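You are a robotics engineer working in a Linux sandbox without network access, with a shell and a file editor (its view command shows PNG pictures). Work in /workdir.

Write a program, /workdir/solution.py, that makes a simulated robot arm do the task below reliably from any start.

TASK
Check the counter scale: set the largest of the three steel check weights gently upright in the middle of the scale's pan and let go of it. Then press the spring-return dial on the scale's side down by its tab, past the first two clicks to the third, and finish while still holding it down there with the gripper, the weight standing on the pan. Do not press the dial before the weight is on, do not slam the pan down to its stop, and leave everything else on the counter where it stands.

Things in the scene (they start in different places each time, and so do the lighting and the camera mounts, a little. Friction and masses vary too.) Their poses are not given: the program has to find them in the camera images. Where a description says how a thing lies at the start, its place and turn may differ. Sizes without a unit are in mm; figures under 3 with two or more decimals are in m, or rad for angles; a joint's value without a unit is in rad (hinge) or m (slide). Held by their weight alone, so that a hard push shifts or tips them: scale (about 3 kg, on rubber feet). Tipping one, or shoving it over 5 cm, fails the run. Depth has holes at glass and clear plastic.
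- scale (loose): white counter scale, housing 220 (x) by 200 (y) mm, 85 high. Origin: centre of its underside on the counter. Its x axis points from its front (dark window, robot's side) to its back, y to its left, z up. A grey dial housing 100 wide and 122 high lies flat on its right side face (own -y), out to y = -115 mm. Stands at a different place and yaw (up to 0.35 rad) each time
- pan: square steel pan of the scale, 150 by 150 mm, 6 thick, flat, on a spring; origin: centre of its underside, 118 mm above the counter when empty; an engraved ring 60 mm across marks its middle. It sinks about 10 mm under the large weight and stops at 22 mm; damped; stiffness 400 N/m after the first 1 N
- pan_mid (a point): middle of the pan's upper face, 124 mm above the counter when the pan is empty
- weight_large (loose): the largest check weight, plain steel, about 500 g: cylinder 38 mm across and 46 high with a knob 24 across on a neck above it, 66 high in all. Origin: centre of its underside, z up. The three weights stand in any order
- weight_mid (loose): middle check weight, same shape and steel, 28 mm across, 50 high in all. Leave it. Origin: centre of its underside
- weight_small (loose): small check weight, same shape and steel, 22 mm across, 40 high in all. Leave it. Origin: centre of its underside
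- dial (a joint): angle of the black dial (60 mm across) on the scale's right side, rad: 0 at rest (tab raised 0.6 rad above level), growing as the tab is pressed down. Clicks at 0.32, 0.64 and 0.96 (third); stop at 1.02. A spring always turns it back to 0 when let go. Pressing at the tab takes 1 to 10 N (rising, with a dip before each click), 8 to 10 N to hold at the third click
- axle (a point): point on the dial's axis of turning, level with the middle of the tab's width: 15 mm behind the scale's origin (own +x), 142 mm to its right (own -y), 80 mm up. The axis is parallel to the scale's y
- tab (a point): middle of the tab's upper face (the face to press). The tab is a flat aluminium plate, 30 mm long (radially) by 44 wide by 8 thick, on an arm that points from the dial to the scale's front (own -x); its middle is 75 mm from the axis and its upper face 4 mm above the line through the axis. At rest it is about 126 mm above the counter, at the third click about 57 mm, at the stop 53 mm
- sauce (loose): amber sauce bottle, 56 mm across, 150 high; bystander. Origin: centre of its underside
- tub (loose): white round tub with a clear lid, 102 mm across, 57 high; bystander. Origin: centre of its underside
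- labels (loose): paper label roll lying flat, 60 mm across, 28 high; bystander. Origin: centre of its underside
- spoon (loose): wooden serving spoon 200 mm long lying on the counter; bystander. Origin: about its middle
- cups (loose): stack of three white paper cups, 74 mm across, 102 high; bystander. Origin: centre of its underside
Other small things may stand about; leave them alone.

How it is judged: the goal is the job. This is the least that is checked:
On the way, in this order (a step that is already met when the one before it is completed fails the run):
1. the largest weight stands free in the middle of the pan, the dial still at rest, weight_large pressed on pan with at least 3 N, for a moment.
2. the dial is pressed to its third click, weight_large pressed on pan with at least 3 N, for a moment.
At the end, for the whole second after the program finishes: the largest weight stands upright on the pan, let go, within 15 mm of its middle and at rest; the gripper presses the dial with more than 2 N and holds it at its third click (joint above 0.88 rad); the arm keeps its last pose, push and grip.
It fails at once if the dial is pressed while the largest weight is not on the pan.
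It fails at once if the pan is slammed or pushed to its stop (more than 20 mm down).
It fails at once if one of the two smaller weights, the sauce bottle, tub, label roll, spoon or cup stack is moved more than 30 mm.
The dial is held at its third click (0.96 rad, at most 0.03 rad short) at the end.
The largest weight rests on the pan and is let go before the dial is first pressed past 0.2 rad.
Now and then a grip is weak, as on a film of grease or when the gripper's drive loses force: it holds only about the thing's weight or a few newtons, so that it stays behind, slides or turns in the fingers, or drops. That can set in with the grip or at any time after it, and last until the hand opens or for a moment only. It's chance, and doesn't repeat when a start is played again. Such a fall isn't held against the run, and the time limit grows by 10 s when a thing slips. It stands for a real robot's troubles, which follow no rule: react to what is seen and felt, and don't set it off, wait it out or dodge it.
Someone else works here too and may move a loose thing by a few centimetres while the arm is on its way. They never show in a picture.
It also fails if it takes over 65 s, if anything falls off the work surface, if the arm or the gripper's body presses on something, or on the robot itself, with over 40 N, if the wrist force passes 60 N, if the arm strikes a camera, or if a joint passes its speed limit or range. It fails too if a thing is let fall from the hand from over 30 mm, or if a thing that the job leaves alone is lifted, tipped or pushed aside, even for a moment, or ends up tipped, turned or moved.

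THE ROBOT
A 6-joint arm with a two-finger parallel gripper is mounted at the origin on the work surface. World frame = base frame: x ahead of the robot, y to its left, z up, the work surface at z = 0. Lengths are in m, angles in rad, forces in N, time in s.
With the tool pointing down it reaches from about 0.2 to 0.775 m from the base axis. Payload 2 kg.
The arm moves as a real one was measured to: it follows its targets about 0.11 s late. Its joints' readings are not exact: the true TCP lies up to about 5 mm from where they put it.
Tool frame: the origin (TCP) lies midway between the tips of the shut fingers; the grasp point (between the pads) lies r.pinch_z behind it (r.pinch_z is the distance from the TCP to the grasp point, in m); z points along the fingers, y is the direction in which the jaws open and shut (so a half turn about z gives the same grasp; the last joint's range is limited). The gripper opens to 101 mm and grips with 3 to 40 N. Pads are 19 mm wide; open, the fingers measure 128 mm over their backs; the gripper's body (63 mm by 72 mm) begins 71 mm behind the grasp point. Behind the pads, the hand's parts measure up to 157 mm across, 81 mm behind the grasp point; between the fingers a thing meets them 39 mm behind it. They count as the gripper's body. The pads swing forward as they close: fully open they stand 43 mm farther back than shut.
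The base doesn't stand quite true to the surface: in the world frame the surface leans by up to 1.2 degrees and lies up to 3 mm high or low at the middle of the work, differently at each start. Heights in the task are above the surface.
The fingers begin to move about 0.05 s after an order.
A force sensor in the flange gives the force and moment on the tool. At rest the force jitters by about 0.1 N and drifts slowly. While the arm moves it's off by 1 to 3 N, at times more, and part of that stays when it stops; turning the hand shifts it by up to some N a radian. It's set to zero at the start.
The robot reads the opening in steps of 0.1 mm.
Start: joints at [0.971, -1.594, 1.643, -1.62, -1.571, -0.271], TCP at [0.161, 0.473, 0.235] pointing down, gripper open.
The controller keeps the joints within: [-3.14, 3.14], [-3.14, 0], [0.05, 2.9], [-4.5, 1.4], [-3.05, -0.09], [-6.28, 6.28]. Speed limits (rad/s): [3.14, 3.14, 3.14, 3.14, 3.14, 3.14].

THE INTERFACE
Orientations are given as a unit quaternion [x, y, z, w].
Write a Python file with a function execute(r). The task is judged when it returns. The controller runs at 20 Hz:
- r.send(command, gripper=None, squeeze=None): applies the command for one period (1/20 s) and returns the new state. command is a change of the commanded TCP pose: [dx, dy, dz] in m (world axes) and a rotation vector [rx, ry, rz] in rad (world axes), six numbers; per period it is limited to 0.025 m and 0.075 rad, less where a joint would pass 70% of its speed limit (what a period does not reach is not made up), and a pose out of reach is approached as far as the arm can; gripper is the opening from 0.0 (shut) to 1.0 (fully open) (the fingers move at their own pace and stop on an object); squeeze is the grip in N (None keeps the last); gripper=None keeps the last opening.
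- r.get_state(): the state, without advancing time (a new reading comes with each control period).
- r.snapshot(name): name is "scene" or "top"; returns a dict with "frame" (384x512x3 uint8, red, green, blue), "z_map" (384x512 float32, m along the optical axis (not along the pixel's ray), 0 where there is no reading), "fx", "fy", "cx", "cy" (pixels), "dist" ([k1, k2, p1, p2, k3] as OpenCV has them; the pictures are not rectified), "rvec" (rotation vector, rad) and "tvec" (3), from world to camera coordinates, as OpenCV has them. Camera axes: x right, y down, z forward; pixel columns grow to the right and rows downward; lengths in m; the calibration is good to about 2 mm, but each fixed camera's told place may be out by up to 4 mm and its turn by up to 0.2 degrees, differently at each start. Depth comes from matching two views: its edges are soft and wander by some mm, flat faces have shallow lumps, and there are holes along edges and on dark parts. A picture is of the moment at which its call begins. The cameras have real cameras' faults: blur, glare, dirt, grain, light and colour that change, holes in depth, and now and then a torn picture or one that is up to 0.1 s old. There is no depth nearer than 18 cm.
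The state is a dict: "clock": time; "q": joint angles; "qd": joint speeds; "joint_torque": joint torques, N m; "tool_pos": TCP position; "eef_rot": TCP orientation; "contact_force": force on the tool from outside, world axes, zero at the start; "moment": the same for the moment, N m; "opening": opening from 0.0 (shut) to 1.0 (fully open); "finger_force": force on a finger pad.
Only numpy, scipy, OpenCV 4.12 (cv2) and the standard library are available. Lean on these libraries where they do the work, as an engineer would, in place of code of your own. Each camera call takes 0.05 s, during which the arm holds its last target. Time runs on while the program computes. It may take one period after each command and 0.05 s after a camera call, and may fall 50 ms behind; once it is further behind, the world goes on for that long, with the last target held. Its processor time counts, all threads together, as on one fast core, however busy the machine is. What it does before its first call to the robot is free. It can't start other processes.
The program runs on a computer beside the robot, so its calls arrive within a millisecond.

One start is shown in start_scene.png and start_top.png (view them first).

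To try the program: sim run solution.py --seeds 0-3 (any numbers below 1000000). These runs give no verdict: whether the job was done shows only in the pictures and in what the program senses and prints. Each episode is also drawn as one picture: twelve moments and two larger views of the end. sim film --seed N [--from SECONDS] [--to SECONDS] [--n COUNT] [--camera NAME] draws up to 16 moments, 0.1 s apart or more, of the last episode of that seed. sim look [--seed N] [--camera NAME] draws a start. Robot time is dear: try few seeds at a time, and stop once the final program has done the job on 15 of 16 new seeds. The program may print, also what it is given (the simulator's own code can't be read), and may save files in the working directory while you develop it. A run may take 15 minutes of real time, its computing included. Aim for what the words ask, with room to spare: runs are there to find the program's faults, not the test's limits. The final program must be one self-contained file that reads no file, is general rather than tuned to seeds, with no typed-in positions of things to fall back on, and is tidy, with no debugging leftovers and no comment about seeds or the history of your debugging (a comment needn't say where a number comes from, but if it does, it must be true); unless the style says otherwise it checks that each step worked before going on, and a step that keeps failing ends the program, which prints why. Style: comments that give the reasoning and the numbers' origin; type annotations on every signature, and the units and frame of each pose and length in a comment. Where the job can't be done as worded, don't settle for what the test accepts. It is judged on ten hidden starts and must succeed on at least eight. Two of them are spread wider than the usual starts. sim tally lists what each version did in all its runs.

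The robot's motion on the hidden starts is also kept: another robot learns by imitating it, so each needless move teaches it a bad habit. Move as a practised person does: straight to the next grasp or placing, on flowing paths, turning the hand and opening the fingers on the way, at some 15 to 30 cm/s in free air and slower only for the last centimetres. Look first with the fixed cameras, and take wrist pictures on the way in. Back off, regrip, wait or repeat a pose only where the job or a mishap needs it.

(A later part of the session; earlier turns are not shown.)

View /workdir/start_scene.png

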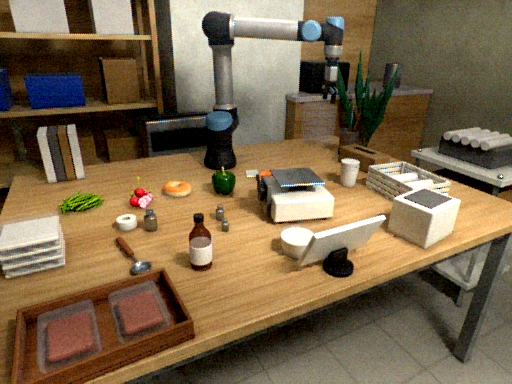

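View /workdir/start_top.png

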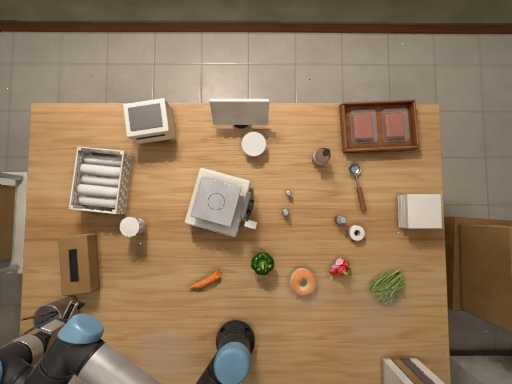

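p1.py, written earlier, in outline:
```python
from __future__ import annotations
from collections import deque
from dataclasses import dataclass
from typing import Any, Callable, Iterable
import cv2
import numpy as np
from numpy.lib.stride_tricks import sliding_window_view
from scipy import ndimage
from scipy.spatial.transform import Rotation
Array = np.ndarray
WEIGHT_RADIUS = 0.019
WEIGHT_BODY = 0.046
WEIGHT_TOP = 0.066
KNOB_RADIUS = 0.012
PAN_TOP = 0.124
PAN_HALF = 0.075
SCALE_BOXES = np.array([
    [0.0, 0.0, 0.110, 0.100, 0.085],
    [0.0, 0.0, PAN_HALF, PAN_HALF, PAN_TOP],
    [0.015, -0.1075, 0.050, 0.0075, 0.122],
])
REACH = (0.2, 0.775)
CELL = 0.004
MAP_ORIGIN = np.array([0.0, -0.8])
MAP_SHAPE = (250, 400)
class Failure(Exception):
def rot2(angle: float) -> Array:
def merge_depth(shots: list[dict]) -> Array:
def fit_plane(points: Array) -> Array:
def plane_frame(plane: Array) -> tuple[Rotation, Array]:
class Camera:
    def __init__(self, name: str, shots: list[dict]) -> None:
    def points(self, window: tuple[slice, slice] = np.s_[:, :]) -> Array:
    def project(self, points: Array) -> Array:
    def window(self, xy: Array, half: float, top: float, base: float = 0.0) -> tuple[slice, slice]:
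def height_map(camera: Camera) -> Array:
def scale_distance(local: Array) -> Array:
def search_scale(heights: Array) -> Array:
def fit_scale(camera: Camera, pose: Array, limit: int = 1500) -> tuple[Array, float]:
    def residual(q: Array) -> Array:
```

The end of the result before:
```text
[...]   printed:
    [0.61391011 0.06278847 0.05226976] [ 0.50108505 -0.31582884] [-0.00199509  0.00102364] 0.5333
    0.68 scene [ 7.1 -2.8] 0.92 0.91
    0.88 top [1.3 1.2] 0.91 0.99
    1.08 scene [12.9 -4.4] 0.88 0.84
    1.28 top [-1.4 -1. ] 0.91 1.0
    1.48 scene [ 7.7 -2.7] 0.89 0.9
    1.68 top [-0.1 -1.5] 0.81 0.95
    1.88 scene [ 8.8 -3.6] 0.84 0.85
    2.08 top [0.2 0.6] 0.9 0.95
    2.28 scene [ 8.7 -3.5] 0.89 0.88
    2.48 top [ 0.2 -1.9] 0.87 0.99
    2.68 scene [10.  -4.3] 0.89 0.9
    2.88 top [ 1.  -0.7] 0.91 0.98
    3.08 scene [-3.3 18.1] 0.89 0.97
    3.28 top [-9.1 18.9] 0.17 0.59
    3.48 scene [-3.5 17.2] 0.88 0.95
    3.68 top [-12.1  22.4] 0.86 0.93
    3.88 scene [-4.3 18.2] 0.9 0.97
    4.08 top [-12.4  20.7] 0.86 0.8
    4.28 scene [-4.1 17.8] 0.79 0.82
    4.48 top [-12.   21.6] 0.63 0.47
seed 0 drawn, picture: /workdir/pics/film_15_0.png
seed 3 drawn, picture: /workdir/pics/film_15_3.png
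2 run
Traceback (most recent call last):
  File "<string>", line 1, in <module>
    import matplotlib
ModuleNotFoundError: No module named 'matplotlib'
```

```bash
cd /workdir; cat > show.py <<'E'
import pickle,sys,numpy as np
from p1 import plane_frame
log,shots,note=pickle.load(open(f'logs/{sys.argv[1]}.pkl','rb'))
t0,t1=float(sys.argv[2]),float(sys.argv[3])
tilt,base=plane_frame(note['plane'] if note else np.zeros(3))
for c,g,s in log:
    if t0<=s['clock']<=t1:
        p=tilt.inv().apply(s['tool_pos']-base)*1e3
        print('%.2f  %6.1f %6.1f %6.1f  F %5.1f %5.1f %5.1f  M %5.2f %5.2f %5.2f  o %.1f ff %.1f'%(s['clock'],*p,*s['contact_force'],*s['moment'],s['opening']*101,s['finger_force']))
E
python3 show.py 0 2.5 20
```

View /workdir/pics/film_15_0.png

```text
2.55   479.1   40.9  197.1  F  -1.0   1.2  -0.5  M  0.15  0.12 -0.01  o 66.6 ff 0.0
2.60   487.2   30.0  196.7  F  -1.6  -0.1  -0.8  M  0.11  0.09 -0.00  o 66.6 ff 0.0
2.65   496.6   17.2  196.0  F  -1.0   1.4  -0.5  M  0.17  0.14 -0.00  o 66.6 ff 0.0
2.75   514.5   -7.6  194.4  F  -0.7   2.2  -1.4  M  0.13  0.12 -0.01  o 66.6 ff 0.0
2.80   522.5  -18.4  194.0  F   0.1   0.7  -1.9  M  0.09  0.09  0.01  o 66.6 ff 0.0
2.85   531.9  -31.2  193.4  F  -0.8  -0.1   0.6  M  0.15  0.14  0.00  o 66.6 ff 0.0
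2.95   549.5  -55.6  191.5  F  -0.3   0.9   0.9  M  0.05  0.08  0.00  o 66.6 ff 0.0
3.00   556.8  -65.3  190.2  F  -0.9  -1.8   0.9  M -0.03 -0.02  0.00  o 66.6 ff 0.0
3.05   563.9  -75.0  187.1  F   1.0  -2.0   2.0  M -0.19 -0.15 -0.01  o 66.6 ff 0.0
3.15   571.8  -86.6  174.9  F   0.1  -0.6  -0.2  M -0.14 -0.03 -0.00  o 66.6 ff 0.0
3.20   573.8  -88.8  167.9  F  -0.6  -0.8   1.1  M -0.08 -0.06  0.01  o 66.6 ff 0.0
3.25   574.6  -89.9  158.1  F   0.0  -0.5   1.7  M -0.05  0.00  0.01  o 66.6 ff 0.0
3.35   574.4  -90.2  137.7  F  -1.2  -1.3   0.4  M  0.01  0.08  0.01  o 66.6 ff 0.0
3.40   575.0  -90.4  129.2  F  -1.4  -0.2   1.8  M  0.00  0.00  0.01  o 66.6 ff 0.0
3.45   575.0  -90.4  118.7  F  -1.1   0.4   2.5  M  0.02  0.05 -0.00  o 66.6 ff 0.0
3.55   574.4  -90.2   97.9  F  -0.7  -0.3  -1.1  M  0.03  0.11  0.00  o 66.6 ff 0.0
3.60   575.0  -90.4   89.4  F  -1.1  -0.4  -0.9  M -0.05 -0.03  0.02  o 66.6 ff 0.0
3.65   574.9  -90.4   79.4  F  -1.3   0.7  -0.5  M  0.03  0.03 -0.00  o 66.6 ff 0.0
3.75   574.4  -90.2   62.1  F  -0.9   0.7  -1.4  M  0.03  0.06 -0.00  o 66.6 ff 0.0
3.80   574.7  -90.3   56.2  F   0.1  -0.5   0.9  M -0.01 -0.01 -0.01  o 66.6 ff 0.0
3.85   574.7  -90.3   50.0  F  -0.2  -0.3   0.8  M -0.01  0.05  0.01  o 66.6 ff 0.0
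3.95   574.5  -90.2   39.1  F  -1.0   0.6  -0.2  M  0.02  0.07 -0.01  o 66.6 ff 0.0
4.00   574.8  -90.3   34.6  F  -1.3   1.2   0.5  M  0.02 -0.01  0.00  o 66.6 ff 0.0
4.05   574.8  -90.3   29.4  F  -0.3   0.6   0.1  M  0.03  0.02 -0.00  o 66.6 ff 0.0
4.15   574.5  -90.2   19.7  F  -0.4   0.5  -0.3  M  0.05  0.03 -0.01  o 66.6 ff 0.0
4.20   574.7  -90.3   16.4  F   0.1   0.0   0.5  M  0.01  0.00 -0.00  o 66.6 ff 0.0
4.25   574.6  -90.3   13.4  F   0.5  -0.5   0.1  M -0.01 -0.02 -0.00  o 66.6 ff 0.0
4.35   574.6  -90.3   10.5  F  -0.8  -0.3  -1.5  M -0.01  0.02  0.00  o 66.6 ff 0.0
4.40   574.6  -90.3   10.2  F  -1.1   0.1  -1.2  M -0.02  0.02  0.01  o 61.6 ff 0.0
4.45   574.7  -90.3   10.0  F  -0.6   0.2  -1.4  M -0.02  0.00  0.01  o 55.3 ff 0.0
4.50   574.7  -90.3   10.0  F  -0.5   0.0  -0.9  M -0.00  0.00  0.00  o 48.9 ff 0.0
4.55   574.7  -90.3   10.0  F  -0.6   0.2  -0.8  M -0.01  0.00 -0.00  o 42.6 ff 0.0
4.60   574.6  -90.3   10.0  F  -5.3   2.3  17.2  M  0.76  1.79  0.04  o 36.9 ff 25.3
4.65   574.8  -90.3   10.3  F  -2.1   0.7   4.4  M  0.15  0.49  0.02  o 36.6 ff 37.5
4.70   574.8  -90.3   10.3  F  -2.5   0.8   4.2  M  0.19  0.51  0.02  o 36.6 ff 37.5
4.75   574.8  -90.3   10.3  F  -2.3   0.4   4.4  M  0.18  0.50  0.02  o 36.6 ff 37.5
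4.80   574.9  -90.3   10.3  F  -2.2   0.7   4.0  M  0.19  0.49  0.01  o 36.6 ff 37.5
4.85   574.8  -90.3   10.3  F  -2.0   0.2   3.1  M  0.16  0.38  0.00  o 36.6 ff 37.5
4.90   574.8  -90.3   10.4  F   0.1  -0.1  -3.4  M -0.11 -0.30 -0.00  o 36.6 ff 37.4
4.95   574.3  -90.2   10.9  F  -0.8   0.6  -7.6  M  0.02  0.08 -0.00  o 36.6 ff 38.0
5.00   574.0  -90.1   13.2  F  -0.5  -0.2  -7.9  M -0.01  0.04  0.00  o 36.6 ff 38.0
5.05   573.9  -90.0   18.1  F  -0.3  -0.1  -8.1  M -0.00  0.01 -0.00  o 36.6 ff 38.0
5.10   573.9  -90.0   25.7  F  -2.1   0.6  -8.6  M -0.00  0.05  0.01  o 36.6 ff 38.0
5.15   574.1  -90.1   35.7  F  -3.2  -0.4  -7.9  M -0.01  0.04  0.00  o 36.6 ff 38.0
5.20   574.3  -90.1   47.2  F  -0.1  -0.9  -7.8  M  0.00 -0.00 -0.01  o 36.6 ff 38.0
5.25   574.4  -90.2   59.3  F  -0.8  -2.6  -5.5  M -0.03  0.02  0.02  o 36.6 ff 38.0
5.30   574.5  -90.2   71.7  F   1.0   0.1  -7.1  M  0.02 -0.02 -0.01  o 36.6 ff 38.0
5.35   574.6  -90.2   84.2  F  -0.1   0.2  -4.4  M -0.01  0.03  0.01  o 36.6 ff 38.0
5.40   574.6  -90.2   96.7  F  -1.4   0.9  -8.0  M -0.02  0.01  0.01  o 36.6 ff 38.0
5.45   574.6  -90.3  109.2  F  -1.1   0.6  -5.3  M  0.01  0.03  0.01  o 36.6 ff 38.0
5.50   574.6  -90.3  121.7  F  -1.5  -0.5  -6.0  M -0.01  0.01 -0.00  o 36.6 ff 38.0
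5.55   574.7  -90.1  134.1  F  -0.4   1.3  -3.7  M -0.03  0.02 -0.01  o 36.6 ff 38.0
5.60   574.7  -89.7  146.1  F  -0.9   0.2  -4.4  M -0.15  0.05 -0.01  o 36.6 ff 38.0
5.65   574.9  -88.1  157.1  F  -1.4  -1.5  -3.6  M -0.33  0.05 -0.00  o 36.6 ff 38.0
5.70   575.2  -84.6  166.0  F  -0.2  -2.2  -4.0  M -0.41  0.02  0.00  o 36.6 ff 38.0
5.75   575.6  -78.5  172.5  F  -0.2  -2.2  -3.4  M -0.38  0.05 -0.00  o 36.6 ff 38.0
5.80   576.1  -70.0  176.4  F  -0.3  -1.5  -4.2  M -0.30  0.06  0.01  o 36.6 ff 38.0
5.85   576.7  -59.4  178.3  F  -0.1  -1.1  -5.4  M -0.18  0.02 -0.01  o 36.6 ff 38.0
5.90   577.4  -47.7  179.1  F  -1.1  -2.7  -3.9  M -0.11  0.06  0.02  o 36.6 ff 38.0
5.95   578.1  -35.5  179.4  F   1.3  -0.1  -4.7  M -0.04  0.01 -0.00  o 36.6 ff 38.0
6.00   578.8  -23.1  179.4  F   1.2   1.0  -5.2  M -0.01 -0.00 -0.00  o 36.6 ff 38.1
6.05   579.6  -10.6  179.5  F  -0.5   0.1  -5.4  M -0.02  0.02  0.00  o 36.6 ff 38.1
6.10   580.4    1.9  179.5  F  -0.1   1.1  -4.8  M -0.00  0.02  0.00  o 36.6 ff 38.1
6.15   581.1   14.3  179.5  F  -0.5   0.8  -4.6  M  0.01 -0.00  0.00  o 36.6 ff 38.0
6.20   581.9   26.8  179.5  F  -0.2  -0.2  -5.1  M -0.01 -0.00 -0.00  o 36.6 ff 38.0
6.25   582.7   39.3  179.5  F  -1.5  -0.2  -5.1  M  0.01  0.02 -0.01  o 36.6 ff 38.0
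6.30   583.5   51.7  179.5  F  -2.0  -1.2  -5.4  M  0.01  0.04  0.00  o 36.6 ff 38.0
6.35   584.2   64.2  179.5  F  -0.9  -0.6  -4.4  M -0.02  0.02  0.01  o 36.6 ff 38.0
6.40   585.0   76.6  179.4  F  -0.9  -0.1  -6.3  M -0.02  0.03  0.01  o 36.6 ff 38.0
6.45   585.8   89.1  179.5  F  -0.7   0.6  -5.8  M -0.01  0.03  0.00  o 36.6 ff 38.0
6.50   586.6  101.6  179.5  F  -2.4  -0.8  -6.2  M -0.04  0.04 -0.00  o 36.6 ff 38.0
6.55   587.3  114.0  179.5  F  -2.4  -1.2  -6.0  M -0.02  0.04  0.00  o 36.6 ff 38.0
6.60   588.1  126.5  179.5  F  -0.9  -1.3  -5.8  M -0.04  0.01  0.01  o 36.6 ff 38.0
6.65   588.9  139.0  179.5  F   1.0  -0.5  -5.9  M  0.00 -0.00  0.01  o 36.6 ff 38.0
6.70   589.7  151.2  179.4  F   1.9   0.5  -4.5  M  0.09 -0.00 -0.00  o 36.6 ff 38.0
6.75   590.4  162.9  179.1  F  -0.4   0.8  -4.8  M  0.22  0.02  0.00  o 36.6 ff 38.0
6.80   591.0  173.0  178.1  F  -1.1   1.5  -5.5  M  0.35  0.02  0.00  o 36.6 ff 38.0
6.85   591.5  180.8  176.3  F   0.9   2.0  -3.9  M  0.39 -0.01 -0.00  o 36.6 ff 38.0
6.90   591.7  186.0  173.4  F  -0.9   1.2  -2.0  M  0.33  0.02  0.01  o 36.6 ff 38.0
6.95   591.9  188.8  169.4  F  -1.1   0.8  -4.1  M  0.19  0.02  0.01  o 36.6 ff 38.0
7.00   591.9  190.1  164.9  F  -0.6   0.9  -5.4  M  0.09  0.02  0.01  o 36.6 ff 38.0
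7.05   591.9  190.6  160.1  F  -0.6  -0.2  -4.5  M  0.03  0.03  0.00  o 36.6 ff 38.0
7.10   591.9  190.7  155.4  F  -0.4   1.2  -4.7  M  0.02  0.03 -0.00  o 36.6 ff 38.0
7.15   591.9  190.7  151.1  F  -0.2   0.4  -4.5  M -0.02  0.02  0.01  o 36.6 ff 38.0
7.20   591.8  190.8  147.5  F  -0.2   1.2  -6.0  M  0.01 -0.00 -0.01  o 36.6 ff 38.0
7.25   591.8  190.7  144.7  F  -0.2   0.2  -7.2  M -0.03 -0.01 -0.00  o 36.6 ff 38.0
7.30   591.8  190.7  142.6  F  -0.1  -0.6  -6.0  M -0.05 -0.00  0.01  o 36.6 ff 38.0
7.35   591.8  190.7  141.0  F   0.1  -0.1  -5.0  M -0.04  0.01  0.01  o 36.6 ff 38.0
7.40   591.9  190.7  139.7  F  -0.2  -0.0  -4.9  M -0.02  0.02  0.01  o 36.6 ff 38.0
7.45   591.9  190.7  138.4  F   0.1  -0.2  -5.8  M -0.05  0.00  0.01  o 36.6 ff 38.0
7.50   591.9  190.7  137.1  F   0.3   0.4  -4.9  M -0.00 -0.01 -0.00  o 36.6 ff 38.0
7.55   591.9  190.7  135.9  F   0.4   1.0  -5.2  M  0.01 -0.00 -0.01  o 36.6 ff 38.0
7.60   591.9  190.7  134.6  F   0.4   0.7  -5.7  M  0.00 -0.01 -0.00  o 36.6 ff 38.0
7.65   591.9  190.8  133.4  F  -0.3   0.4  -3.5  M -0.01  0.12 -0.01  o 36.6 ff 38.2
7.70   592.0  190.8  132.3  F  -0.5   0.9  -3.4  M -0.00  0.17 -0.02  o 36.6 ff 38.2
7.75   592.0  190.8  131.1  F  -0.8   0.8  -2.7  M -0.01  0.20  0.00  o 36.6 ff 38.2
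7.80   592.0  190.8  129.9  F  -0.5   1.1  -2.1  M -0.01  0.25  0.01  o 36.6 ff 38.3
7.85   592.0  190.8  128.7  F  -0.4   0.4  -1.2  M -0.03  0.29 -0.01  o 36.6 ff 38.3
7.90   592.0  190.8  127.5  F  -0.9   0.9  -0.7  M -0.03  0.32  0.00  o 36.6 ff 38.4
7.95   592.0  190.8  126.4  F  -1.4   0.4  -0.7  M -0.05  0.37 -0.00  o 36.6 ff 38.4
8.00   592.0  190.8  125.4  F  -1.7   0.1  -0.3  M -0.06  0.40  0.01  o 36.6 ff 38.5
8.05   592.0  190.8  124.7  F  -1.0   0.8  -0.5  M -0.03  0.40 -0.00  o 36.6 ff 38.5
8.10   592.0  190.8  124.3  F  -0.8   0.9   0.1  M -0.04  0.41  0.00  o 36.6 ff 38.5
8.15   592.0  190.8  124.0  F  -1.3   0.6   0.1  M -0.05  0.44 -0.01  o 36.6 ff 38.5
8.20   592.0  190.8  123.9  F  -1.2   0.4   0.0  M -0.05  0.47 -0.01  o 36.6 ff 38.5
8.25   592.0  190.8  123.9  F  -1.2   0.2   0.4  M -0.05  0.42  0.01  o 36.6 ff 38.5
8.30   592.0  190.8  123.9  F  -1.1   0.4   0.0  M -0.04  0.42  0.00  o 36.6 ff 38.5
8.35   592.1  190.8  123.9  F  -1.4   0.2   0.5  M -0.05  0.43  0.01  o 36.6 ff 38.5
8.40   592.2  190.8  123.9  F  -0.5   0.3   0.6  M  0.01  0.03 -0.01  o 41.6 ff 0.0
8.45   592.2  190.8  124.0  F  -0.5   0.7   0.9  M  0.00  0.03 -0.00  o 48.0 ff 0.0
8.50   592.2  190.8  124.0  F  -0.2   0.6   0.6  M  0.00  0.02 -0.00  o 54.3 ff 0.0
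8.55   592.2  190.8  124.0  F  -0.6   0.5   0.5  M  0.01  0.02  0.00  o 60.7 ff 0.0
8.60   592.2  190.8  124.0  F  -0.4   0.4   0.5  M  0.01  0.02 -0.01  o 62.5 ff 0.0
8.65   592.2  190.8  124.0  F  -0.3   0.3   0.2  M  0.00  0.01  0.00  o 62.6 ff 0.0
8.70   592.2  190.8  124.0  F  -0.2   0.5   0.3  M  0.00  0.01  0.00  o 62.6 ff 0.0
8.75   592.2  190.8  124.0  F  -0.4   0.5   0.1  M  0.01  0.01 -0.01  o 62.6 ff 0.0
8.80   592.2  190.8  124.1  F  -0.2   0.4  -0.1  M  0.00  0.01 -0.00  o 62.6 ff 0.0
8.85   592.1  190.8  124.9  F  -0.7   0.7  -0.8  M  0.01  0.02 -0.00  o 62.6 ff 0.0
8.90   592.1  190.7  126.9  F  -0.5  -0.4  -1.7  M -0.01  0.01  0.00  o 62.6 ff 0.0
8.95   592.0  190.7  130.9  F  -2.4  -1.1  -1.9  M -0.04  0.04  0.01  o 62.6 ff 0.0
9.00   592.0  190.7  137.0  F  -1.0  -0.8  -0.5  M -0.02  0.02  0.01  o 62.6 ff 0.0
9.05   592.1  190.8  145.0  F  -1.7  -0.7  -1.2  M -0.01  0.03  0.01  o 62.6 ff 0.0
9.10   592.2  190.8  154.2  F  -1.0  -0.0  -1.4  M -0.01 -0.01  0.00  o 62.6 ff 0.0
9.15   592.3  190.8  163.8  F   0.5   0.8   0.1  M  0.03 -0.00  0.00  o 62.6 ff 0.0
9.20   592.3  190.6  173.4  F   0.0  -0.6  -0.6  M  0.02 -0.02 -0.00  o 62.6 ff 0.0
9.25   592.0  190.1  182.1  F   0.2   0.2   0.5  M  0.03 -0.03  0.00  o 62.6 ff 0.0
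9.30   591.2  189.1  189.2  F   0.0   0.1  -0.4  M  0.05 -0.05  0.01  o 62.6 ff 0.0
9.35   589.9  187.3  194.4  F   1.6   0.5  -0.3  M  0.05 -0.08 -0.00  o 62.6 ff 0.0
9.40   588.0  184.8  197.5  F  -0.8  -0.1   1.1  M  0.02 -0.03  0.00  o 62.6 ff 0.0
9.45   585.7  181.8  199.0  F   1.3   0.3   0.9  M  0.01 -0.05 -0.00  o 62.6 ff 0.0
9.50   583.1  178.4  199.7  F   0.9   0.6  -0.5  M  0.02 -0.07 -0.02  o 57.6 ff 0.0
9.55   580.4  174.8  199.9  F   1.6   0.2  -1.0  M  0.01 -0.04 -0.02  o 51.2 ff 0.0
9.60   577.7  171.2  200.0  F   3.6  -1.7   1.1  M -0.04 -0.07 -0.01  o 44.8 ff 0.0
9.65   575.0  167.6  200.0  F   3.1  -2.1   0.1  M -0.05 -0.08 -0.01  o 38.5 ff 0.0
9.70   572.3  164.0  200.0  F   3.3  -0.5  -0.9  M -0.05 -0.11 -0.02  o 32.1 ff 0.0
9.75   569.6  160.4  200.0  F   2.9  -1.9  -0.4  M -0.07 -0.10 -0.02  o 25.7 ff 0.0
9.80   566.8  156.7  200.0  F   4.0  -0.8   0.3  M -0.04 -0.15 -0.04  o 19.4 ff 0.0
9.85   564.1  153.1  200.0  F   3.9  -1.3   0.6  M -0.06 -0.14 -0.02  o 13.1 ff 0.0
9.90   561.4  149.5  200.0  F   3.2  -0.9  -0.4  M -0.06 -0.15 -0.04  o 6.7 ff 0.0
9.95   558.7  145.8  200.0  F   4.1  -1.7  -1.0  M -0.10 -0.16 -0.03  o 0.7 ff 0.0
10.00   556.0  142.2  200.0  F   4.4  -1.1  -1.4  M -0.09 -0.15 -0.03  o 0.0 ff 0.0
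10.05   553.3  138.6  200.0  F   5.0  -0.6  -0.4  M -0.06 -0.17 -0.06  o -0.0 ff 0.0
10.10   550.6  135.0  200.0  F   6.4  -2.7   0.7  M -0.09 -0.20 -0.05  o -0.0 ff 0.0
10.15   547.9  131.4  200.0  F   6.0  -1.9  -0.8  M -0.11 -0.20 -0.06  o -0.0 ff 0.0
10.20   545.2  127.7  200.0  F   4.9  -3.0  -1.6  M -0.15 -0.18 -0.05  o -0.0 ff 0.0
10.25   542.5  124.1  200.0  F   4.5  -3.6  -0.2  M -0.15 -0.21 -0.06  o -0.0 ff 0.0
10.30   539.8  120.5  200.0  F   6.7  -4.8   0.6  M -0.14 -0.22 -0.06  o -0.0 ff 0.0
10.35   537.1  116.9  200.0  F   6.2  -6.2  -0.9  M -0.20 -0.20 -0.07  o -0.0 ff 0.0
10.40   534.4  113.2  200.0  F   6.5  -4.2   0.3  M -0.16 -0.25 -0.08  o -0.0 ff 0.0
10.45   531.7  109.6  200.0  F   6.4  -4.1  -1.1  M -0.17 -0.21 -0.08  o -0.0 ff 0.0
10.50   529.0  106.0  200.0  F   6.9  -6.5   0.9  M -0.22 -0.22 -0.07  o -0.0 ff 0.0
10.55   526.2  102.3  200.0  F   7.5  -6.4   0.7  M -0.22 -0.24 -0.08  o -0.0 ff 0.0
10.60   523.6   98.7  200.0  F   7.8  -7.6   0.0  M -0.25 -0.24 -0.08  o -0.0 ff 0.0
10.65   520.8   95.1  200.0  F   7.9  -8.1   0.6  M -0.26 -0.25 -0.09  o -0.0 ff 0.0
10.70   518.1   91.5  200.0  F   8.4  -8.1   1.6  M -0.25 -0.25 -0.09  o -0.0 ff 0.0
10.75   515.4   87.9  200.0  F   6.6  -9.4   0.6  M -0.29 -0.23 -0.09  o -0.0 ff 0.0
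10.80   512.7   84.2  200.0  F   6.3  -9.9  -0.0  M -0.29 -0.25 -0.10  o -0.0 ff 0.0
10.85   510.1   80.7  199.8  F   6.4  -9.6  -0.8  M -0.31 -0.23 -0.10  o -0.0 ff 0.0
10.90   507.7   77.4  199.2  F   8.2 -10.1  -0.5  M -0.36 -0.22 -0.11  o -0.0 ff 0.0
10.95   505.7   74.6  197.5  F   8.3 -10.6   0.1  M -0.39 -0.21 -0.12  o -0.0 ff 0.0
11.00   504.2   72.5  194.4  F   7.0 -10.3  -0.3  M -0.41 -0.19 -0.11  o -0.0 ff 0.0
11.05   503.2   71.2  189.7  F   8.1 -10.3   0.8  M -0.40 -0.20 -0.11  o -0.0 ff 0.0
11.10   502.7   70.4  183.7  F   6.6 -12.0  -0.4  M -0.40 -0.21 -0.11  o -0.0 ff 0.0
11.15   502.4   70.1  176.8  F   6.0 -10.4  -0.9  M -0.38 -0.22 -0.12  o -0.0 ff 0.0
11.20   502.2   70.0  169.6  F   5.6  -9.3  -1.2  M -0.36 -0.22 -0.12  o -0.0 ff 0.0
11.25   502.1   70.0  162.8  F   6.6 -10.0  -0.0  M -0.37 -0.22 -0.11  o -0.0 ff 0.0
11.30   502.0   70.0  156.9  F   6.0 -10.9  -0.2  M -0.36 -0.23 -0.12  o -0.0 ff 0.0
11.35   501.9   70.0  152.4  F   5.9  -9.9  -0.8  M -0.33 -0.21 -0.10  o -0.0 ff 0.0
11.40   501.8   70.0  149.6  F   6.9 -10.6  -0.8  M -0.36 -0.23 -0.11  o -0.0 ff 0.0
11.65   502.0   70.0  147.1  F   6.9  -9.9  -0.0  M -0.36 -0.23 -0.12  o -0.0 ff 0.0
11.70   502.0   70.0  147.1  F   6.9 -10.2  -0.3  M -0.35 -0.24 -0.12  o -0.0 ff 0.0
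11.75   502.0   70.0  147.0  F   7.1 -10.6  -0.0  M -0.36 -0.22 -0.12  o -0.0 ff 0.0
11.80   502.1   70.0  146.7  F   7.4 -10.0   0.0  M -0.37 -0.24 -0.12  o -0.0 ff 0.0
11.85   502.1   70.0  146.1  F   7.0 -10.7  -0.1  M -0.37 -0.25 -0.12  o -0.0 ff 0.0
11.90   502.1   70.0  145.2  F   8.0 -10.7  -0.3  M -0.36 -0.26 -0.13  o -0.0 ff 0.0
11.95   502.1   70.0  144.0  F   8.4 -10.6  -0.4  M -0.35 -0.26 -0.13  o -0.0 ff 0.0
12.00   502.1   70.0  142.6  F   7.3 -11.0  -0.7  M -0.38 -0.24 -0.12  o -0.0 ff 0.0
12.05   502.0   70.0  141.1  F   6.6 -10.4  -0.9  M -0.37 -0.22 -0.11  o -0.0 ff 0.0
12.10   502.0   70.0  139.7  F   6.8 -10.6  -0.2  M -0.35 -0.24 -0.12  o -0.0 ff 0.0
12.15   502.0   70.0  138.2  F   7.9 -10.6  -0.2  M -0.38 -0.24 -0.13  o -0.0 ff 0.0
12.20   502.0   70.0  136.7  F   7.0 -10.4   0.2  M -0.35 -0.23 -0.12  o -0.0 ff 0.0
12.25   502.0   70.0  135.2  F   6.6  -9.4   0.2  M -0.34 -0.22 -0.11  o -0.0 ff 0.0
12.30   501.8   70.1  133.7  F   6.2  -9.7  -0.3  M -0.35 -0.23 -0.11  o -0.0 ff 0.0
12.35   501.4   70.2  132.3  F   6.8  -9.6   0.4  M -0.35 -0.25 -0.11  o -0.0 ff 0.0
12.40   500.9   70.4  131.0  F   5.9 -10.2  -0.4  M -0.37 -0.22 -0.11  o -0.0 ff 0.0
12.45   500.3   70.6  129.7  F   6.4 -10.2   0.1  M -0.36 -0.24 -0.11  o -0.0 ff 0.0
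12.50   499.6   70.9  128.5  F   8.0  -9.9   0.1  M -0.36 -0.27 -0.13  o -0.0 ff 0.0
12.55   498.9   71.1  127.2  F   8.2 -10.3   2.7  M -0.50 -0.54 -0.13  o 0.0 ff 1.4
12.60   498.3   71.3  126.2  F   7.8 -10.2   4.3  M -0.50 -0.24 -0.11  o 0.0 ff 1.7
12.65   497.6   71.6  125.0  F   6.8 -10.6   4.8  M -0.48 -0.04 -0.11  o 0.0 ff 1.9
12.70   496.9   71.8  123.7  F   6.0 -11.1   5.4  M -0.46  0.17 -0.11  o 0.0 ff 2.1
12.75   496.1   72.1  122.5  F   4.6 -10.5   7.0  M -0.41  0.40 -0.10  o 0.0 ff 2.3
12.80   495.4   72.3  121.2  F   5.1  -9.8   6.5  M -0.39  0.62 -0.11  o 0.0 ff 2.3
12.85   494.7   72.6  119.8  F   4.3 -10.7   7.0  M -0.38  0.63 -0.11  o 0.0 ff 2.3
12.90   494.1   72.8  118.5  F   4.4 -10.8   6.3  M -0.38  0.64 -0.11  o 0.0 ff 2.3
12.95   493.4   73.0  117.1  F   4.8 -11.4   6.3  M -0.35  0.56 -0.12  o 0.0 ff 2.1
13.00   492.8   73.3  115.7  F   5.3 -10.8   5.8  M -0.29  0.55 -0.11  o 0.0 ff 2.0
13.05   492.3   73.5  114.3  F   5.2 -10.7   5.2  M -0.28  0.55 -0.11  o 0.0 ff 1.8
13.10   491.7   73.7  112.9  F   5.4  -9.4   4.1  M -0.24  0.47 -0.10  o 0.0 ff 1.6
13.15   491.2   73.9  111.5  F   5.7 -10.3   3.7  M -0.22  0.42 -0.11  o 0.0 ff 1.5
13.20   490.6   74.1  110.0  F   4.9 -10.2   4.3  M -0.23  0.44 -0.10  o 0.0 ff 1.4
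13.25   490.2   74.2  108.6  F   4.7 -10.3   3.1  M -0.23  0.44 -0.11  o 0.0 ff 1.3
13.30   489.7   74.4  107.2  F   5.0 -11.0   3.0  M -0.24  0.47 -0.12  o 0.0 ff 1.4
13.35   489.2   74.5  105.7  F   4.4 -10.2   4.5  M -0.19  0.58 -0.10  o 0.0 ff 1.5
13.40   488.8   74.7  104.3  F   3.5  -9.7   4.5  M -0.17  0.68 -0.10  o 0.0 ff 1.7
13.45   488.4   74.8  102.9  F   2.6  -8.8   5.8  M -0.12  0.91 -0.08  o 0.0 ff 1.9
13.50   488.0   75.0  101.4  F   2.9  -9.2   5.8  M -0.11  0.97 -0.09  o 0.0 ff 2.2
13.55   487.7   75.1  100.0  F   2.4  -9.0   6.1  M -0.08  1.22 -0.09  o 0.0 ff 2.4
13.60   487.3   75.2   98.5  F   2.5 -10.0   6.5  M -0.10  1.32 -0.10  o 0.0 ff 2.7
13.65   487.0   75.3   97.1  F   1.5 -10.4   6.3  M -0.10  1.50 -0.11  o 0.0 ff 2.9
13.70   486.7   75.5   95.6  F   1.7 -10.0   7.2  M -0.06  1.62 -0.12  o 0.0 ff 3.1
13.75   486.4   75.5   94.1  F   2.3  -9.3   7.2  M -0.03  1.56 -0.11  o 0.0 ff 3.1
13.80   486.2   75.6   92.6  F   1.3  -9.8   8.0  M  0.03  1.71 -0.11  o 0.0 ff 3.1
13.85   486.0   75.7   91.2  F   0.6  -9.0   7.9  M  0.05  1.75 -0.10  o 0.0 ff 3.0
13.90   485.8   75.8   89.6  F   0.7  -8.7   6.9  M  0.08  1.59 -0.10  o 0.0 ff 2.8
13.95   485.7   75.8   88.1  F   0.0  -9.0   6.3  M  0.06  1.52 -0.10  o 0.0 ff 2.6
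14.00   485.5   75.9   86.6  F   2.2  -8.3   6.2  M  0.09  1.40 -0.11  o 0.0 ff 2.4
14.05   485.5   75.9   85.0  F   2.0  -8.3   4.9  M  0.08  1.30 -0.11  o 0.0 ff 2.2
14.10   485.4   75.9   83.5  F   2.1  -8.8   5.5  M  0.07  1.21 -0.10  o 0.0 ff 2.1
14.15   485.4   76.0   82.0  F   2.6  -8.2   4.4  M  0.07  1.15 -0.12  o 0.0 ff 2.1
14.20   485.4   76.0   80.6  F   2.9  -9.2   4.6  M  0.03  1.04 -0.10  o 0.0 ff 2.1
14.25   485.5   76.0   79.1  F   3.2  -9.3   5.1  M  0.02  0.95 -0.08  o 0.0 ff 2.1
14.30   485.5   75.9   77.6  F   2.8  -9.4   5.7  M -0.04  0.99 -0.09  o -0.0 ff 2.4
14.35   485.6   75.9   76.2  F   2.3  -9.4   6.3  M  0.05  1.27 -0.06  o -0.0 ff 2.8
14.40   485.6   75.9   74.8  F   1.7 -10.3   7.2  M  0.09  1.57 -0.05  o -0.0 ff 3.2
14.45   485.6   75.9   73.4  F   0.2  -9.4   7.5  M  0.13  1.83 -0.05  o -0.0 ff 3.5
14.50   485.7   75.9   72.3  F  -0.2  -8.6   8.7  M  0.19  2.05 -0.03  o -0.0 ff 3.8
14.55   485.7   75.8   71.3  F  -1.3  -9.2   8.2  M  0.20  2.23 -0.03  o -0.0 ff 4.0
14.60   485.8   75.8   70.4  F  -1.4  -9.0   8.4  M  0.20  2.39 -0.03  o -0.0 ff 4.2
14.65   485.8   75.8   69.6  F  -1.8  -9.1   8.0  M  0.23  2.52 -0.02  o -0.0 ff 4.3
14.70   485.9   75.7   68.8  F  -2.0  -8.7   8.0  M  0.24  2.64 -0.02  o -0.0 ff 4.4
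14.75   486.0   75.7   68.0  F  -2.6  -9.0   8.1  M  0.25  2.73 -0.02  o -0.0 ff 4.4
14.80   486.1   75.7   67.2  F  -2.5  -8.8   8.2  M  0.29  2.81 -0.01  o -0.0 ff 4.3
14.85   486.2   75.7   66.5  F  -2.8  -8.9   7.7  M  0.31  2.86 -0.02  o -0.0 ff 4.3
14.90   486.3   75.6   65.7  F  -2.9  -9.0   7.4  M  0.31  2.88 -0.01  o -0.0 ff 4.2
14.95   486.4   75.6   64.9  F  -2.9  -8.7   6.9  M  0.30  2.88 -0.01  o -0.0 ff 4.2
15.00   486.5   75.5   64.2  F  -3.1  -8.6   6.4  M  0.30  2.81 -0.01  o -0.0 ff 4.0
15.05   486.7   75.4   63.4  F  -2.9  -9.1   7.0  M  0.30  2.82 -0.00  o -0.0 ff 3.9
15.10   486.8   75.4   62.7  F  -2.7  -8.3   6.7  M  0.25  2.76 -0.01  o -0.0 ff 3.8
15.15   487.0   75.3   61.9  F  -3.8  -8.7   5.7  M  0.24  2.81 -0.01  o -0.0 ff 3.7
15.20   487.2   75.2   61.2  F  -2.7  -9.5   6.0  M  0.19  2.74 -0.02  o -0.0 ff 3.7
15.25   487.4   75.2   60.4  F  -2.4  -8.8   5.4  M  0.22  2.77 -0.01  o -0.0 ff 3.6
15.30   487.5   75.1   59.7  F  -2.3  -9.4   4.9  M  0.17  2.76 -0.03  o -0.0 ff 3.6
15.35   487.7   75.0   58.9  F  -2.6  -9.3   4.4  M  0.22  2.85 -0.02  o -0.0 ff 3.6
15.40   487.9   75.0   58.2  F  -3.2  -9.0   4.5  M  0.24  2.96 -0.01  o -0.0 ff 3.7
15.45   488.1   74.9   57.5  F  -3.2  -8.3   4.6  M  0.29  3.05 -0.00  o -0.0 ff 3.8
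15.50   488.3   74.8   56.8  F  -3.9  -9.0   4.8  M  0.29  3.16 -0.00  o -0.0 ff 4.0
15.55   488.5   74.7   56.0  F  -4.4  -9.5   4.2  M  0.31  3.27  0.00  o -0.0 ff 4.1
15.60   488.7   74.7   55.3  F  -3.9  -9.2   5.0  M  0.35  3.39  0.01  o -0.0 ff 4.3
15.65   488.9   74.6   54.6  F  -3.5  -8.7   4.6  M  0.39  3.50 -0.00  o -0.0 ff 4.5
15.70   489.1   74.5   53.9  F  -4.4  -7.6   5.6  M  0.46  3.65  0.01  o -0.0 ff 4.7
15.75   489.3   74.4   53.2  F  -4.4  -7.9   5.4  M  0.49  3.77  0.01  o -0.0 ff 4.9
15.80   489.6   74.4   52.5  F  -5.8  -7.2   5.2  M  0.52  3.95  0.02  o -0.0 ff 5.1
15.85   489.8   74.3   51.8  F  -6.9  -7.6   5.9  M  0.54  4.09  0.03  o -0.0 ff 5.4
15.90   490.1   74.2   51.1  F  -7.0  -7.1   5.8  M  0.59  4.22  0.03  o -0.0 ff 5.5
15.95   490.3   74.1   50.4  F  -7.3  -6.5   6.0  M  0.63  4.33  0.03  o -0.0 ff 5.7
16.00   490.6   74.0   49.7  F  -8.3  -6.7   8.1  M  0.74  4.65  0.04  o -0.0 ff 6.8
16.05   490.8   73.9   49.1  F -14.2  -6.5  17.4  M  1.00  6.49  0.07  o -0.0 ff 12.1
16.10   491.0   73.9   48.7  F -18.5  -5.5  25.1  M  1.20  8.02  0.10  o 0.0 ff 16.4
16.15   491.1   73.9   48.5  F -21.6  -5.6  28.4  M  1.27  8.86  0.11  o 0.0 ff 18.5
16.20   491.2   73.8   48.4  F -21.7  -6.2  28.4  M  1.05  8.95  0.03  o 0.0 ff 22.0
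16.25   491.2   73.8   48.4  F -22.0  -6.1  28.8  M  1.06  9.06  0.03  o 0.0 ff 22.2
16.30   491.2   73.8   48.4  F -22.0  -6.2  28.8  M  1.06  9.10  0.02  o 0.0 ff 22.2
16.35   491.2   73.8   48.4  F -22.2  -6.0  29.0  M  1.05  9.12  0.02  o 0.0 ff 22.2
16.40   491.2   73.8   48.4  F -22.4  -6.1  28.8  M  1.05  9.10  0.03  o 0.0 ff 22.2
16.45   491.2   73.8   48.4  F -22.3  -6.0  28.8  M  1.05  9.11  0.03  o 0.0 ff 22.2
16.50   491.2   73.8   48.4  F -22.2  -6.0  28.7  M  1.06  9.11  0.03  o 0.0 ff 22.2
16.55   491.2   73.8   48.4  F -22.4  -5.8  29.0  M  1.06  9.11  0.03  o 0.0 ff 22.2
```

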